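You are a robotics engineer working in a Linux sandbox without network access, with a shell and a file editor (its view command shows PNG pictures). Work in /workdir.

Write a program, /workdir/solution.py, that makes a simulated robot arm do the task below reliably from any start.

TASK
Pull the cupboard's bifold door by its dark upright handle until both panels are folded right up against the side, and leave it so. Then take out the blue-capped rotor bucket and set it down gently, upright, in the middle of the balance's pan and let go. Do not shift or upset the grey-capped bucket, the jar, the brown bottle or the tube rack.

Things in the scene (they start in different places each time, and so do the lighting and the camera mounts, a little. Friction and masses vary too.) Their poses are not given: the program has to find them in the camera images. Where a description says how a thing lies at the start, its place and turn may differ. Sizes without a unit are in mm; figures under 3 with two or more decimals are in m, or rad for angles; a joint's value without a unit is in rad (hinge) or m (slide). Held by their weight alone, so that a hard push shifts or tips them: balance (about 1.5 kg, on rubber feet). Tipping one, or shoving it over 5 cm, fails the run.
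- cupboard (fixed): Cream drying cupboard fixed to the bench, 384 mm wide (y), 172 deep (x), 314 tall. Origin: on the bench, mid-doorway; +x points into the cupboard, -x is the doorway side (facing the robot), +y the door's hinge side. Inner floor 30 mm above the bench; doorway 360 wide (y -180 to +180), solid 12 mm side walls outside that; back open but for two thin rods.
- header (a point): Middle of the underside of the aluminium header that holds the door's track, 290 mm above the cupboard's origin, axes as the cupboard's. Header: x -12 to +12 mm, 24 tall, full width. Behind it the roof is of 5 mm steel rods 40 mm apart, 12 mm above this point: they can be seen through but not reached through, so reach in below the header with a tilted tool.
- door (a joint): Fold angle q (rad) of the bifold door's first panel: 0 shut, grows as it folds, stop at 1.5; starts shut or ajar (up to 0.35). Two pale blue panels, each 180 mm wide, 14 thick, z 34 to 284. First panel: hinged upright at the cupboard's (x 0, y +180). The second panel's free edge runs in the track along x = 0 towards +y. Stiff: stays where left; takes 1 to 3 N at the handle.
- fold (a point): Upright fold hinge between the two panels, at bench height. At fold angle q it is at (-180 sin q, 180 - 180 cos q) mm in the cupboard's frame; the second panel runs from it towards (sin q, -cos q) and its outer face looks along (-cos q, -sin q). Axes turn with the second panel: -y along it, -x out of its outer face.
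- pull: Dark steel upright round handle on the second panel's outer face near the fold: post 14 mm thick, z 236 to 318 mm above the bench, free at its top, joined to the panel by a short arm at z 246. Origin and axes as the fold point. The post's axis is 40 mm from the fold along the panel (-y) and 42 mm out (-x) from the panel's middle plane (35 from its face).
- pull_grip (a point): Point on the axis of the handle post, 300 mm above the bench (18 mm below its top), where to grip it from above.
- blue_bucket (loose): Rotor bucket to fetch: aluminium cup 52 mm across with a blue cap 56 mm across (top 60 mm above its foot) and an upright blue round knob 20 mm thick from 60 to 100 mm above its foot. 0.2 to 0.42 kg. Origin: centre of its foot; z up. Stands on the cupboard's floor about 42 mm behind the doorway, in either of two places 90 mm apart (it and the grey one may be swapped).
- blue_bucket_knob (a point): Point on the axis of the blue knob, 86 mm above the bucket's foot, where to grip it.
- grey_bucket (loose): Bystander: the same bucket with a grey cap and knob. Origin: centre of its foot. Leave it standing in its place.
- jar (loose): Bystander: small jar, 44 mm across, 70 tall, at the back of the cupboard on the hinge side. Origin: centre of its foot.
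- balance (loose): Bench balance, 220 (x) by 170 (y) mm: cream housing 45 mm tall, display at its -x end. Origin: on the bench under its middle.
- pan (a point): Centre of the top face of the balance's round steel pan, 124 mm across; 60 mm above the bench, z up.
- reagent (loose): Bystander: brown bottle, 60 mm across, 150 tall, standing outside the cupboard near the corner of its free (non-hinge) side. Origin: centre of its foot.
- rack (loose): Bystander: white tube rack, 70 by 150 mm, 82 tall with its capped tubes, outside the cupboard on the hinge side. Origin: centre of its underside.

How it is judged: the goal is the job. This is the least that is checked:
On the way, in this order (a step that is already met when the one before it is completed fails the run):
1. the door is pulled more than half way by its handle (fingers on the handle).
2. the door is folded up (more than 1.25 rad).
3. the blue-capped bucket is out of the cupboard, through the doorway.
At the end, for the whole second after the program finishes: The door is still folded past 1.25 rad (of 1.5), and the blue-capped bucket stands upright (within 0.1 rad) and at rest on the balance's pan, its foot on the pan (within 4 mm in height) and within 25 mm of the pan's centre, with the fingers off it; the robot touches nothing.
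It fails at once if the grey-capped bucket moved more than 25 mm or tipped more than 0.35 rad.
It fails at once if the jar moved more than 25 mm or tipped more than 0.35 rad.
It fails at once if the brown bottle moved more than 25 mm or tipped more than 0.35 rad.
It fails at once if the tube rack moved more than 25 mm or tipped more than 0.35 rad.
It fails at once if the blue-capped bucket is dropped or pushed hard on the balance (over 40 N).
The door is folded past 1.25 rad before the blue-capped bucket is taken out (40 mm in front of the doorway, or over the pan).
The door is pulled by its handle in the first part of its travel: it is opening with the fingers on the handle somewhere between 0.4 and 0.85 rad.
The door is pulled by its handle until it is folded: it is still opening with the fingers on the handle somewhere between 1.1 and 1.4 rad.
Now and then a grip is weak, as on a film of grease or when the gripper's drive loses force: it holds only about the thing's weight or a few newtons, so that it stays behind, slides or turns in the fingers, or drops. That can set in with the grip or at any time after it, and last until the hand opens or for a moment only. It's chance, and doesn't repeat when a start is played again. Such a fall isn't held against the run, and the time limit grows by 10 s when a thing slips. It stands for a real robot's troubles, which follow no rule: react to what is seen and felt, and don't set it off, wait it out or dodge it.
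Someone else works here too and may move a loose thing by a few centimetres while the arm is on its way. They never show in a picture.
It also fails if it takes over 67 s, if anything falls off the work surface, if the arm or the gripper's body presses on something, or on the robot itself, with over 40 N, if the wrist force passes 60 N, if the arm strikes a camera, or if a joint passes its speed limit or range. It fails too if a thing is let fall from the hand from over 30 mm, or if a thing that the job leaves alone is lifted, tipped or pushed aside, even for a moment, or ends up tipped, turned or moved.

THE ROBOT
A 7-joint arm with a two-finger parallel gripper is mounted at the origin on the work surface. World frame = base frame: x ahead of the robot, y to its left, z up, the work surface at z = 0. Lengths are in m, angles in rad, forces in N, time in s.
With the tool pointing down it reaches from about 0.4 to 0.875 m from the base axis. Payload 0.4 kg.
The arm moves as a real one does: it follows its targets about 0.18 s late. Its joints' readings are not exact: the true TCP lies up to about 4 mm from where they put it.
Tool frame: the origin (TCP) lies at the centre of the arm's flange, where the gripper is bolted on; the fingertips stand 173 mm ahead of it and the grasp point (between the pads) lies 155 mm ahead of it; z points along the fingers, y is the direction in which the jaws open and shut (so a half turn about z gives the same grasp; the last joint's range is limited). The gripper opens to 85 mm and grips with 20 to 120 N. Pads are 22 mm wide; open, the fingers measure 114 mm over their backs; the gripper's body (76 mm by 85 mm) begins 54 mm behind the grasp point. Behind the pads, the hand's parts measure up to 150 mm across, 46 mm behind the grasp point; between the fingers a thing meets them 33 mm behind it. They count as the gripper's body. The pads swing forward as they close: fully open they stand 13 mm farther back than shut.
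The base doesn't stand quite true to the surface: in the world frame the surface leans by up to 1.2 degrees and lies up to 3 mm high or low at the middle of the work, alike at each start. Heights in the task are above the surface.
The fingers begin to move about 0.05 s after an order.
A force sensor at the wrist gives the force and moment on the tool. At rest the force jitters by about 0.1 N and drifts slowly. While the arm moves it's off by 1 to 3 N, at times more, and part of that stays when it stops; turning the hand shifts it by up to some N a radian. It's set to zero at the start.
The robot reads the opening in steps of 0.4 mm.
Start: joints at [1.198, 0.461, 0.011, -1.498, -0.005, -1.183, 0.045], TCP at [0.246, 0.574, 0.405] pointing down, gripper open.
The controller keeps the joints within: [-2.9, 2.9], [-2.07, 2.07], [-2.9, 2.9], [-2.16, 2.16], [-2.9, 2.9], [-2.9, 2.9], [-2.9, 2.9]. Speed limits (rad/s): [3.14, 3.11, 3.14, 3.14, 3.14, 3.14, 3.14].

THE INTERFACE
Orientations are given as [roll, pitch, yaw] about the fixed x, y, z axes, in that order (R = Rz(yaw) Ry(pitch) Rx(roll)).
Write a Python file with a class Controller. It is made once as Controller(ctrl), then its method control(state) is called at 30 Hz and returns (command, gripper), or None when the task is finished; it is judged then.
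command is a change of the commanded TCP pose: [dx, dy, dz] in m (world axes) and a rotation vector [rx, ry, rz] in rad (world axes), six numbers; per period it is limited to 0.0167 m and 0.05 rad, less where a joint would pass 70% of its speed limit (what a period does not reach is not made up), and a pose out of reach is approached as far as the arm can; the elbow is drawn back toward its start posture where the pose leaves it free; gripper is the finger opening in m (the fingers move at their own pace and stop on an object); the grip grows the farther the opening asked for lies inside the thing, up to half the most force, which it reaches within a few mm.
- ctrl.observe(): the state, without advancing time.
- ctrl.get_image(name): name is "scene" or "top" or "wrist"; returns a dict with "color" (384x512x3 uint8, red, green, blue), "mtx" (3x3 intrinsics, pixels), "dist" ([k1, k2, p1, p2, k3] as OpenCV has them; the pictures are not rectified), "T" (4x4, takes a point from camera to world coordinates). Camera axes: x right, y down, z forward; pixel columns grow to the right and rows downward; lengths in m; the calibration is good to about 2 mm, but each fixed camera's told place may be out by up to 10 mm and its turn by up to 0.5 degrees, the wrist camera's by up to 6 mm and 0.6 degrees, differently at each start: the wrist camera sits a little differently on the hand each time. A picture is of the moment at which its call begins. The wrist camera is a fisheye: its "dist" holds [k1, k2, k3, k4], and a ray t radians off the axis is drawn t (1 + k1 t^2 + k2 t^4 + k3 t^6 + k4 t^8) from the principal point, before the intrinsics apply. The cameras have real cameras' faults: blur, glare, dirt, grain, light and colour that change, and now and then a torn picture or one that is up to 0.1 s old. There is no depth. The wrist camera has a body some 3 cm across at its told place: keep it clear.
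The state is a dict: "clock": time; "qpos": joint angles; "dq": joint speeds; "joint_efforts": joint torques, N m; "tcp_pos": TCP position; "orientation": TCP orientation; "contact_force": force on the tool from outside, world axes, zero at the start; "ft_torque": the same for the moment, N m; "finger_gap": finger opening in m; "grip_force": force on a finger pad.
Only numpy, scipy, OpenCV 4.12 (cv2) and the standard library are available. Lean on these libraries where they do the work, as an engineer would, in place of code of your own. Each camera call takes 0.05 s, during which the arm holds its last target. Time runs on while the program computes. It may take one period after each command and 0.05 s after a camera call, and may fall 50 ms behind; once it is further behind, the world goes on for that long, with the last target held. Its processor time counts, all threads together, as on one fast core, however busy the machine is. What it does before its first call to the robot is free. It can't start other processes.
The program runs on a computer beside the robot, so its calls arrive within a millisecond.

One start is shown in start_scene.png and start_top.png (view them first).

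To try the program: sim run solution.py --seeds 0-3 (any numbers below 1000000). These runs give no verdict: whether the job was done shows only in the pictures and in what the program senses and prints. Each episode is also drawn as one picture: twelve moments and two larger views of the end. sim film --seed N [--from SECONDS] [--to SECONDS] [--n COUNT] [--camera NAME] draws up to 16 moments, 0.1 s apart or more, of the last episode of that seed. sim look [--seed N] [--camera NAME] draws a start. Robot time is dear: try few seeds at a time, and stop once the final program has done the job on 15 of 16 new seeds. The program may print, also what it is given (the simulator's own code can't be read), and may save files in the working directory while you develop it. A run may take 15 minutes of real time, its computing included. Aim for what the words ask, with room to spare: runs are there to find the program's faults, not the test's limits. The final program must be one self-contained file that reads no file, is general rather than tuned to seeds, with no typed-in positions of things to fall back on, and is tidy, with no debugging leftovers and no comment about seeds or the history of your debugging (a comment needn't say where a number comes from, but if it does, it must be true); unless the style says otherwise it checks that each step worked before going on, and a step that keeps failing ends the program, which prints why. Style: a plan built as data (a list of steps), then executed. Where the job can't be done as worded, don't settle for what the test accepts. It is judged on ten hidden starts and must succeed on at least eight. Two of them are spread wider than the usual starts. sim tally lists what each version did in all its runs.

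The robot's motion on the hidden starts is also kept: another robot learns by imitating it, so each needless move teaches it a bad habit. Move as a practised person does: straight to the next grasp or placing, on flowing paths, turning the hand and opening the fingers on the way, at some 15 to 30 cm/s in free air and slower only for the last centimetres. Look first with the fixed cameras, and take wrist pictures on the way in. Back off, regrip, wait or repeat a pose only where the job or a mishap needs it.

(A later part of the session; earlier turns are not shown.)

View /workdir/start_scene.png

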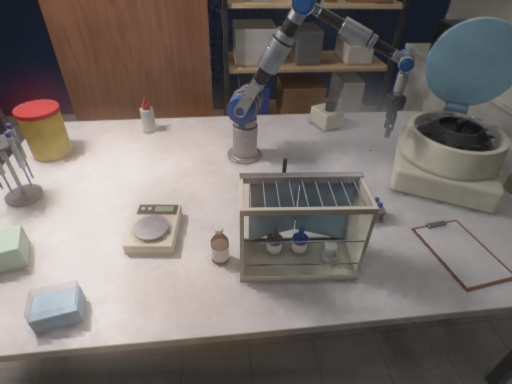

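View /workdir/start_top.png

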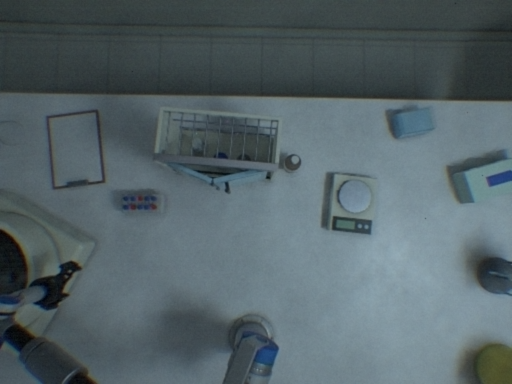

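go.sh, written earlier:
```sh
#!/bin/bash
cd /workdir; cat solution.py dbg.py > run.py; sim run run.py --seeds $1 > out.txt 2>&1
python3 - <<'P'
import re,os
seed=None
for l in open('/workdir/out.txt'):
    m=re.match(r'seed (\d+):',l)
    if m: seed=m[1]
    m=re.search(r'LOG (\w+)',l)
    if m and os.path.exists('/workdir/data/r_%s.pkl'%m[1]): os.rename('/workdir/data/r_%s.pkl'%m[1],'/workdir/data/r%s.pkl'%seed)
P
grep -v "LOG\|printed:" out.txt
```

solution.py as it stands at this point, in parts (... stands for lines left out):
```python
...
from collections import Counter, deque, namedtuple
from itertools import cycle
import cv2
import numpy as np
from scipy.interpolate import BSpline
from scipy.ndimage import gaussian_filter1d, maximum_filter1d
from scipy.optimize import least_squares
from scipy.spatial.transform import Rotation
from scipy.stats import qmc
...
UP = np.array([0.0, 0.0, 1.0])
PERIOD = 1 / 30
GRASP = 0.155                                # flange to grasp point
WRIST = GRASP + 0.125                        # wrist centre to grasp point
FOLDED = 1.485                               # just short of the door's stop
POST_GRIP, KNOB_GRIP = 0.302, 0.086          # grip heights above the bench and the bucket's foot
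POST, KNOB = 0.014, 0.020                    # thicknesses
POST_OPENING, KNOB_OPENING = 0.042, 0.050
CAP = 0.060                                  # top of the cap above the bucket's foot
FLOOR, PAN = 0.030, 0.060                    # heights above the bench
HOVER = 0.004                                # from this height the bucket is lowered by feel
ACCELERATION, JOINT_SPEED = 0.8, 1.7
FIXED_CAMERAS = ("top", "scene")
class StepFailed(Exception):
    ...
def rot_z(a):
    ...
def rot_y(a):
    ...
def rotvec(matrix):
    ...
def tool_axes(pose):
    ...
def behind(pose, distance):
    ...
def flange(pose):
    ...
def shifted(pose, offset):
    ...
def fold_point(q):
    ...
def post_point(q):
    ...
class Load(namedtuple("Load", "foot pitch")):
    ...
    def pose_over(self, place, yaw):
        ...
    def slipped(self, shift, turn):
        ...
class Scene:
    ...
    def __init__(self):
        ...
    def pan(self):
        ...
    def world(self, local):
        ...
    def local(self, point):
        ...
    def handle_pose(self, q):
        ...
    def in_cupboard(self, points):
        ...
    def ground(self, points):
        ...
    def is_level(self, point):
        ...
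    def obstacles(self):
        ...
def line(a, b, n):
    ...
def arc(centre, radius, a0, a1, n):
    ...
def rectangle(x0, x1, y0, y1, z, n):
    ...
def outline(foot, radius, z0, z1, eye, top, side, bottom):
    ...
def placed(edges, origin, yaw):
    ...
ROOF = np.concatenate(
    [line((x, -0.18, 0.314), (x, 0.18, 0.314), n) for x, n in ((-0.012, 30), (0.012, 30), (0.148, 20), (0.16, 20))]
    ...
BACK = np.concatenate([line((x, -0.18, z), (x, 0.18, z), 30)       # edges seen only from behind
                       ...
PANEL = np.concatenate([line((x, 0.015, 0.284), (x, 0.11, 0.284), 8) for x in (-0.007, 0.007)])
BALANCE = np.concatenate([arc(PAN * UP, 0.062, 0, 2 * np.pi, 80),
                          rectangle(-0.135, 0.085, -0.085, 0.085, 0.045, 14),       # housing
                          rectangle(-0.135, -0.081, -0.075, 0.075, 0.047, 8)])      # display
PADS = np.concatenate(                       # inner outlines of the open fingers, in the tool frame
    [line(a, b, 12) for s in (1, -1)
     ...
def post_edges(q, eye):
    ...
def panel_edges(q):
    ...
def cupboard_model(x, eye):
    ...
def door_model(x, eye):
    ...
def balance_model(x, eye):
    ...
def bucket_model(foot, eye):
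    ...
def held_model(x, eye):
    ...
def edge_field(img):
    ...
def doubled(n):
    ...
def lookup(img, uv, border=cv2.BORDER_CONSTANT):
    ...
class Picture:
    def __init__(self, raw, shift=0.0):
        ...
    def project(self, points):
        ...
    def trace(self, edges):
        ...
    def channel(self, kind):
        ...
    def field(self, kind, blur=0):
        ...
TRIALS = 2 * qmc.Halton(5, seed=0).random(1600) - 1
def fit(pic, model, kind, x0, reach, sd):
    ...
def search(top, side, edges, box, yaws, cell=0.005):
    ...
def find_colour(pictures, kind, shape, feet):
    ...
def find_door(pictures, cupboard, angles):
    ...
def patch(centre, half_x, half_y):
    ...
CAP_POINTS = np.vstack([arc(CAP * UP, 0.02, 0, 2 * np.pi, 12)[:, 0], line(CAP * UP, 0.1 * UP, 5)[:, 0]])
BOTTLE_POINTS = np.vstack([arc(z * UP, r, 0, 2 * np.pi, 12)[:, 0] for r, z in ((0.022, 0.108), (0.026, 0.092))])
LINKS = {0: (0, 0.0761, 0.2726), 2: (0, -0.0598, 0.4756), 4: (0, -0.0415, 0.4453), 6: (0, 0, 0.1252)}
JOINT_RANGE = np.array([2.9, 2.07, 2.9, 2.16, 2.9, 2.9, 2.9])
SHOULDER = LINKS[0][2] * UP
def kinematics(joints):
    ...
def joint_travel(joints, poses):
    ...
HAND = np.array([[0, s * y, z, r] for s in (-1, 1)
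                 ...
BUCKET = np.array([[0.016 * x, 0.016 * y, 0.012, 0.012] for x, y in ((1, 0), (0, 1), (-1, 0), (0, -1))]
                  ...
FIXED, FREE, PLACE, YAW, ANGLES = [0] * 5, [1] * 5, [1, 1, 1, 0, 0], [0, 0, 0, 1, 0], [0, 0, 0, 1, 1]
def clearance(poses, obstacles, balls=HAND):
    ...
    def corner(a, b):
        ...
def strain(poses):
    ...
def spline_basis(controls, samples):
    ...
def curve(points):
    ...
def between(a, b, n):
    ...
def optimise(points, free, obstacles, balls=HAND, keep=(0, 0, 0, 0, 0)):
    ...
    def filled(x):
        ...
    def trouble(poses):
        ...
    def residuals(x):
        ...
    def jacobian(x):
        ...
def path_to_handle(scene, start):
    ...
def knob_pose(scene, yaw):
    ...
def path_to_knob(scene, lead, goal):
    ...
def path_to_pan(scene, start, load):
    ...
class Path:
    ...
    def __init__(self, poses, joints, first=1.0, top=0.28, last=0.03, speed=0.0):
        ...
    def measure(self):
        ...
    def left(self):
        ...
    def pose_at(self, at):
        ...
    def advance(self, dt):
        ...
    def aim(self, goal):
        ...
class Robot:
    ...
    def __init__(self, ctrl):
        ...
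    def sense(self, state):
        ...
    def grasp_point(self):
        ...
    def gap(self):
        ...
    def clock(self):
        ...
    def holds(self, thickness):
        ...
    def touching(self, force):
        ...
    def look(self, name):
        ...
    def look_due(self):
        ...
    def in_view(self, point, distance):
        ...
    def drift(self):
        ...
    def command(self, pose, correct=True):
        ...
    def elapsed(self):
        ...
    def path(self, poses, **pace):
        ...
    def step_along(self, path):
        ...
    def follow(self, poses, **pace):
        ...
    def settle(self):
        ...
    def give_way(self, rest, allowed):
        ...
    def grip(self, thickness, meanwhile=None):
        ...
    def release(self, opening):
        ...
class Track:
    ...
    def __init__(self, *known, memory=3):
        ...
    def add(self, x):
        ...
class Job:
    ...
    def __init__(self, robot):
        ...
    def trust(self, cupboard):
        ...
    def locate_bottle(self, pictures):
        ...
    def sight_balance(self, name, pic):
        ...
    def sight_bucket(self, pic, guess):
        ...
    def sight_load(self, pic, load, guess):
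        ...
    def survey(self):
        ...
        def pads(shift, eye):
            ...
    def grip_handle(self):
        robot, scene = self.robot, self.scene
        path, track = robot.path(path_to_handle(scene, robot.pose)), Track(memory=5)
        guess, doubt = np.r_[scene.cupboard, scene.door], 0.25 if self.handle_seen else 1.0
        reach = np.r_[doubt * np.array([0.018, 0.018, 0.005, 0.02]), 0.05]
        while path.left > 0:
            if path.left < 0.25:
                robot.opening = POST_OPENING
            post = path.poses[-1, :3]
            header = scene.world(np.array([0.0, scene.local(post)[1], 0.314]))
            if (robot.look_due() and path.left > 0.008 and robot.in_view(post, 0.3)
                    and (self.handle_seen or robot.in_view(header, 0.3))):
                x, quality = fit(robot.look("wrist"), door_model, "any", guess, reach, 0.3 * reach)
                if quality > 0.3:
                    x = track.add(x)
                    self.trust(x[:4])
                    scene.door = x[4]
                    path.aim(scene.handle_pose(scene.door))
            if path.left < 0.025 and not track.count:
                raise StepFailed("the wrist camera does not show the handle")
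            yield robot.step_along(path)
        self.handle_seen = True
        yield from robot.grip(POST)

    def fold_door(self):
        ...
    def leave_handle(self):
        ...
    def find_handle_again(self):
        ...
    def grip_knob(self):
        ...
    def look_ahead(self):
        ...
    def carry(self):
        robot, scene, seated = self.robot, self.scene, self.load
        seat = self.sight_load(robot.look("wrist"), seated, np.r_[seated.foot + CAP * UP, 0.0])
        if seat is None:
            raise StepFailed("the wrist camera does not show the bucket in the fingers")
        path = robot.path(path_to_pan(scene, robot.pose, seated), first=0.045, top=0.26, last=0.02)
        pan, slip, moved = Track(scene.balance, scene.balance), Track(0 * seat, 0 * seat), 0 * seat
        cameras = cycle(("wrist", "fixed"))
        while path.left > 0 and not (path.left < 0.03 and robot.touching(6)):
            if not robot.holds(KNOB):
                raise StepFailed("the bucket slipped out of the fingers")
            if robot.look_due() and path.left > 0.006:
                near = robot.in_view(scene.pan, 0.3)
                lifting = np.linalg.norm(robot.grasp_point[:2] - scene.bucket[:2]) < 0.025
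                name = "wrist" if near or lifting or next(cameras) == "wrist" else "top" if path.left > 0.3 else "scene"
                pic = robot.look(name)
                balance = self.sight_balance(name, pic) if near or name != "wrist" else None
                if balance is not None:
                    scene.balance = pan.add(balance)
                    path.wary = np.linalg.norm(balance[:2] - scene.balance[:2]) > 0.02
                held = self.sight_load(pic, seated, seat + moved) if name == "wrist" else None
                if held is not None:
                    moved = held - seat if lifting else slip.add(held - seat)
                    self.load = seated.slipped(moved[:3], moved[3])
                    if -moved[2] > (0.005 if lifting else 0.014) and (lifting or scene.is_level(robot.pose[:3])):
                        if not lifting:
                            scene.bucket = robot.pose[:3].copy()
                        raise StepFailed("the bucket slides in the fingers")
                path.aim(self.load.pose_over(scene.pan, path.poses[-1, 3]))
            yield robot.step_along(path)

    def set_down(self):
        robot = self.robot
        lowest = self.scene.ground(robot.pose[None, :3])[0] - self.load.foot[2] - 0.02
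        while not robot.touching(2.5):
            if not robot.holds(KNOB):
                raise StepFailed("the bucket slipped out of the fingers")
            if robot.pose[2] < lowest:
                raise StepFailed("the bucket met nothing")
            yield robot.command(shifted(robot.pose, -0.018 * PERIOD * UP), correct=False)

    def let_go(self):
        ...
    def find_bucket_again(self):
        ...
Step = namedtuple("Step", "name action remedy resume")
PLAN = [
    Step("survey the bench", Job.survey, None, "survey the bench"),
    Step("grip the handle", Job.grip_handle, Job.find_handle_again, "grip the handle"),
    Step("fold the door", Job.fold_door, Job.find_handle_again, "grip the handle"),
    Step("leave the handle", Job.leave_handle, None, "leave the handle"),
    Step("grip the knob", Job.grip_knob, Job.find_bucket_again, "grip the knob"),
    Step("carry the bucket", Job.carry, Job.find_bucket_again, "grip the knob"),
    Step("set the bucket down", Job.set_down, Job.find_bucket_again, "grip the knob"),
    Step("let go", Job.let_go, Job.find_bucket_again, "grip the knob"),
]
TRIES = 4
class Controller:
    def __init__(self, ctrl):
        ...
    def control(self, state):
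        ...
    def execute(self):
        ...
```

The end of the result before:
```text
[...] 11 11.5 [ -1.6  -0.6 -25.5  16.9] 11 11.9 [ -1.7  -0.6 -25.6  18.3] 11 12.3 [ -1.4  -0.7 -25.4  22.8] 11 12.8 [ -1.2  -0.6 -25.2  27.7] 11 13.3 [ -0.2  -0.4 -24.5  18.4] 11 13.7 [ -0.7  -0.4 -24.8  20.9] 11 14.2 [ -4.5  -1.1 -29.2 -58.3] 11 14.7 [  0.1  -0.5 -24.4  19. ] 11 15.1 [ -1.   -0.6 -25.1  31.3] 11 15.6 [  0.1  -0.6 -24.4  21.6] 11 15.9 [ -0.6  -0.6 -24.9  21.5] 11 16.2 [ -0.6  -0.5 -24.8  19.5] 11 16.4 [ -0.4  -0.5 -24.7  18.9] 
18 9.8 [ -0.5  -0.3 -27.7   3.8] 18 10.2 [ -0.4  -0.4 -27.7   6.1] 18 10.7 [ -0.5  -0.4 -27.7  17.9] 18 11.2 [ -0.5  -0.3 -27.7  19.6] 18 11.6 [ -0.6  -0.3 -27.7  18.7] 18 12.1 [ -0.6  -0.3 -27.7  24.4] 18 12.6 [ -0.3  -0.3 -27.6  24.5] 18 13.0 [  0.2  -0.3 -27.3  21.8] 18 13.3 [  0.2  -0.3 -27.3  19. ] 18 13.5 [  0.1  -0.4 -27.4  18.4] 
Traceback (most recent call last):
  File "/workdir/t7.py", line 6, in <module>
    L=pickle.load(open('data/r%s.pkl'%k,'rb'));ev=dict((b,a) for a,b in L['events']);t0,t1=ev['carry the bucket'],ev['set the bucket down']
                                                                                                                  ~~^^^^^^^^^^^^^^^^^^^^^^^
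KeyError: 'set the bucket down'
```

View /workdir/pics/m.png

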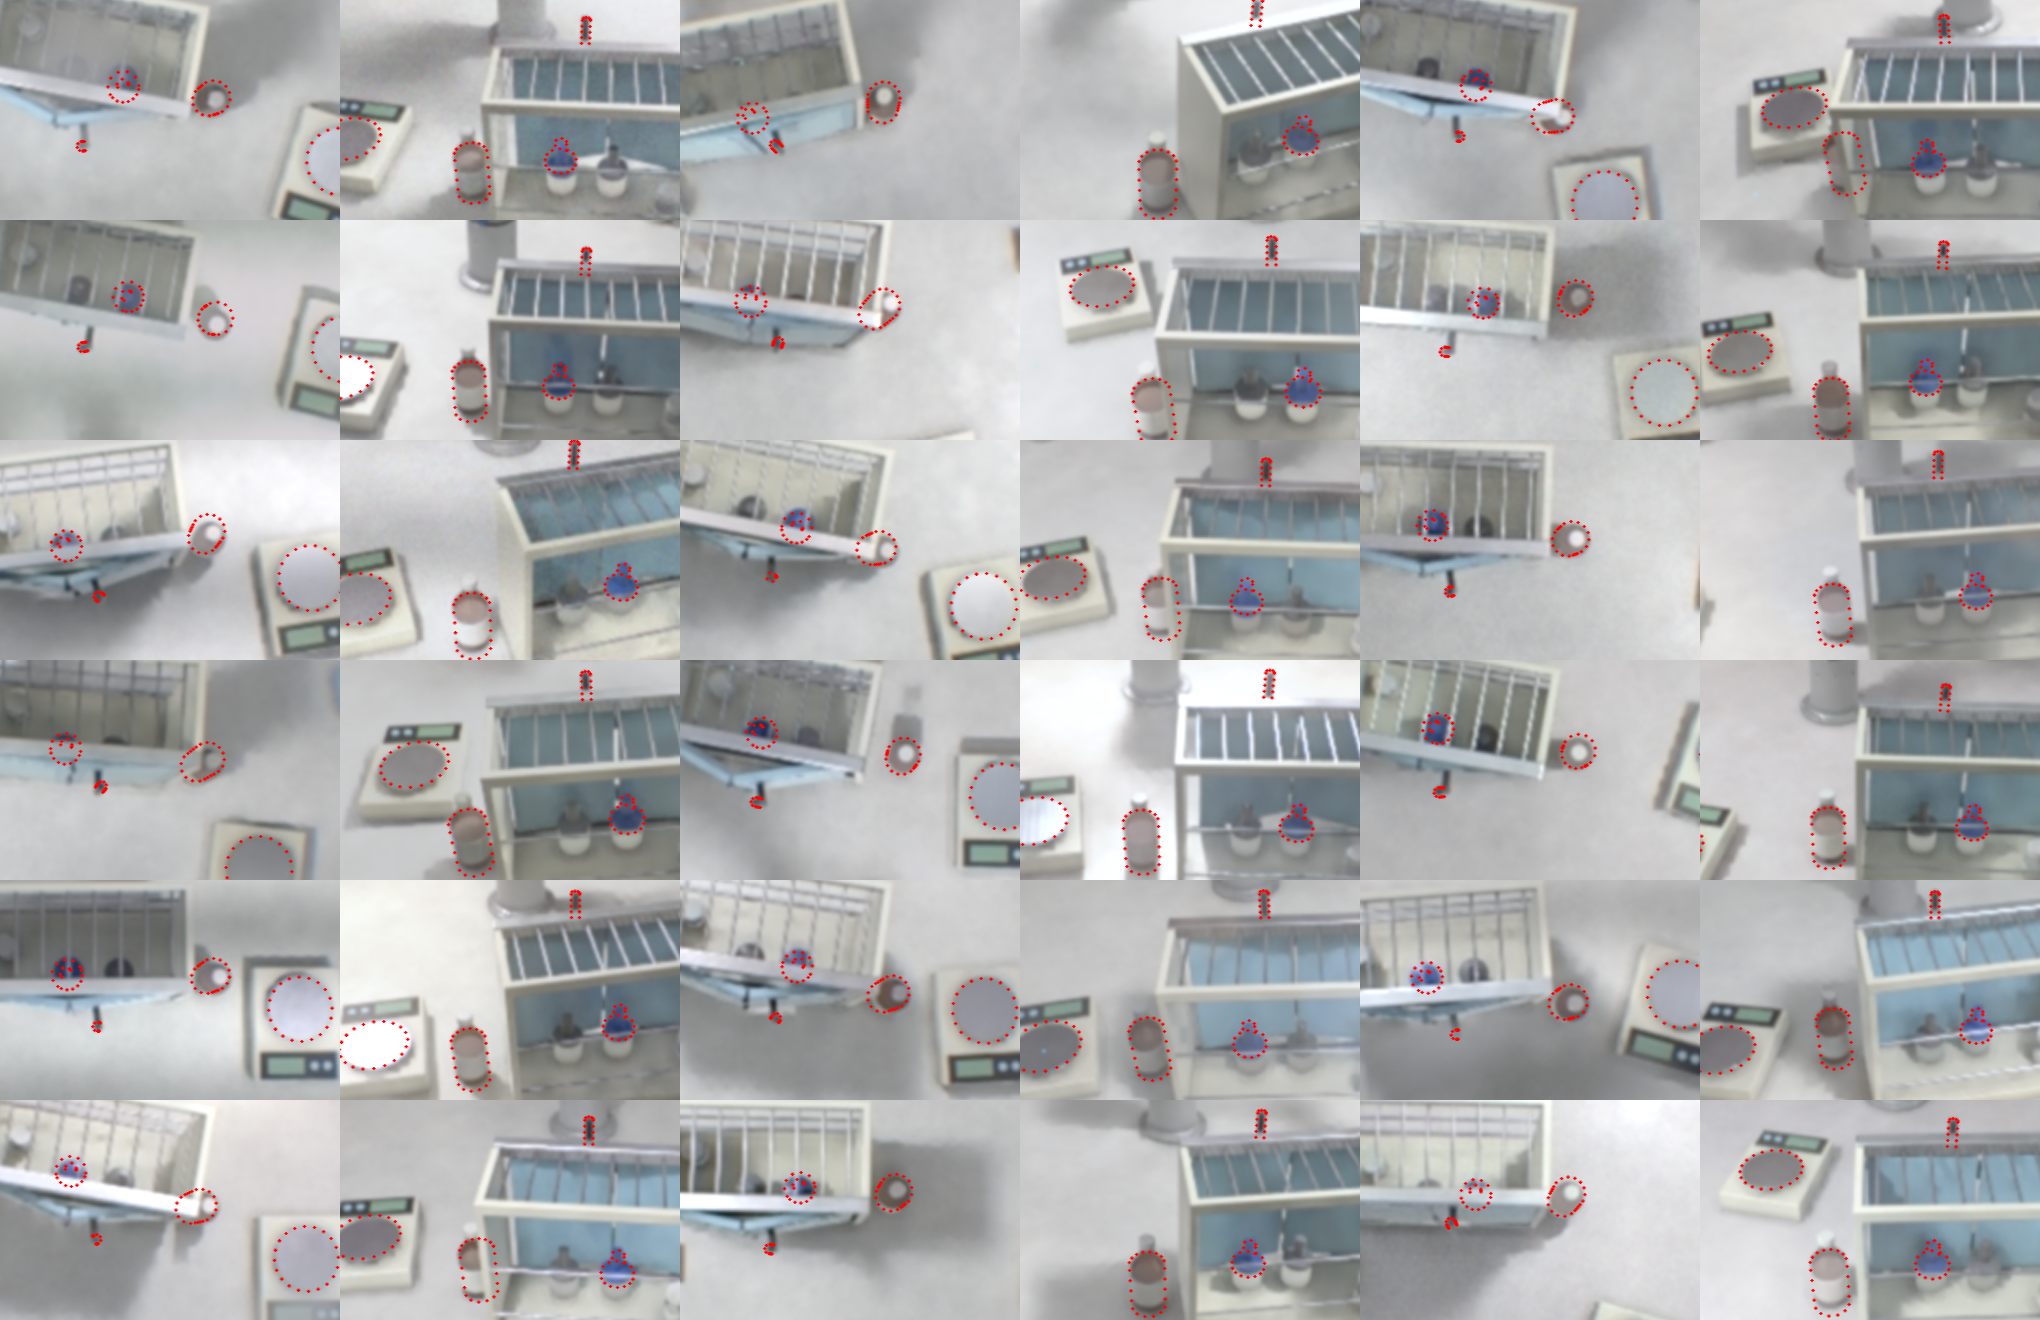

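```bash
cd /workdir; cat > ed.py <<'E'
s=open('solution.py').read()
def rep(a,b):
    global s
    assert s.count(a)>=1,a
    s=s.replace(a,b)
def block(a,b,new):
    global s
    i=s.index(a);j=s.index(b,i);s=s[:i]+new+s[j:]
def save(): open('solution.py','w').write(s)
E
python3 - <<'E'
from ed import *
rep("0.005, 0.02]), 0.05]","0.005, 0.02]), 0.08]")
rep("(0.005 if lifting","(0.006 if lifting")
rep("self.load = seated.slipped(moved[:3], moved[3])","self.load = seated.slipped(moved[:3], moved[3]) if np.abs(moved / 0.003 * [1, 1, 1, 0.08]).max() > 1 else seated")
rep("[0] - self.load.foot[2] - 0.02","[0] + KNOB_GRIP - 0.02")
save()
E
./go.sh 30-33; python3 summ.py 30 31 32 33
```

```text
seed 30: ran (17.47 s, 0.57 s of it while the program computed)
  peaks (forces smoothed over 0.04 s; joint_speed as a share of its limit): {'wrist_N': 22.23, 'joint_speed': 0.39}
    0.0 survey the bench | 0.0 grip the handle | 4.4 fold the door | 6.2 leave the handle | 6.4 grip the knob | 11.2 carry the bucket | 14.7 set the bucket down | 15.2 let go
seed 31: ran (17.29 s, 0.53 s of it while the program computed)
  peaks (forces smoothed over 0.04 s; joint_speed as a share of its limit): {'wrist_N': 15.41, 'joint_speed': 0.43}; upsets: ['balance was moved 18 mm at 13.3 s']
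    0.0 survey the bench | 0.0 grip the handle | 4.6 fold the door | 6.5 leave the handle | 6.7 grip the knob | 11.4 carry the bucket | 14.5 set the bucket down | 15.0 let go
seed 32: ran (17.15 s, 0.47 s of it while the program computed)
  peaks (forces smoothed over 0.04 s; joint_speed as a share of its limit): {'wrist_N': 21.78, 'joint_speed': 0.38}
    0.0 survey the bench | 0.0 grip the handle | 3.5 fold the door | 5.3 leave the handle | 5.5 grip the knob | 10.2 carry the bucket | 14.7 set the bucket down | 14.9 let go
seed 33: ran (17.56 s, 0.76 s of it while the program computed)
  peaks (forces smoothed over 0.04 s; joint_speed as a share of its limit): {'wrist_N': 17.98, 'joint_speed': 0.38}; upsets: ['balance was moved 18 mm at 13.3 s']
    0.0 survey the bench | 0.0 grip the handle | 4.5 fold the door | 6.4 leave the handle | 6.6 grip the knob | 11.2 carry the bucket | 14.6 set the bucket down | 15.3 let go
seed 30 drawn, picture: /workdir/pics/film_28_30.png
seed 31 drawn, picture: /workdir/pics/film_28_31.png
seed 32 drawn, picture: /workdir/pics/film_28_32.png
seed 33 drawn, picture: /workdir/pics/film_28_33.png
4 run
30 [591.1   9.8   0.7  30.5] griph F4 e11|foldd F23 e6|leaveh F15 e5|gripk F4 e8 cl7@0|carryb F16 e14 cl51@10 tilt0.01 z103|setd F8 e4|letg F10 e3 q7 1.93 off2 q 0.66 0.49
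31 [600.2 -88.1   0.4 -18.9] griph F4 e12|foldd F17 e6|leaveh F6 e5|gripk F7 e11 cl9@0|carryb F9 e12 cl53@0 tilt0.02 z100|setd F6 e3|letg F15 e6 q7 2.14 off2 q 0.53 0.48
32 [486.8 173.8   7.5 -80.1] griph F10 e10|foldd F23 e5|leaveh F10 e5|gripk F4 e12 cl12@0|carryb F14 e10 cl17@3 tilt0.16 z111|setd F4 e3|letg F2 e3 q7 1.97 off4 q 0.62 0.44
33 [ 554.7   23.7   -0.2 -111.2] griph F4 e15|foldd F20 e6|leaveh F18 e3|gripk F7 e10 cl8@0|carryb F7 e12 cl21@3 tilt0.04 z102|setd F5 e6|letg F5 e2 q7 1.82 off2 q 0.61 0.52
```

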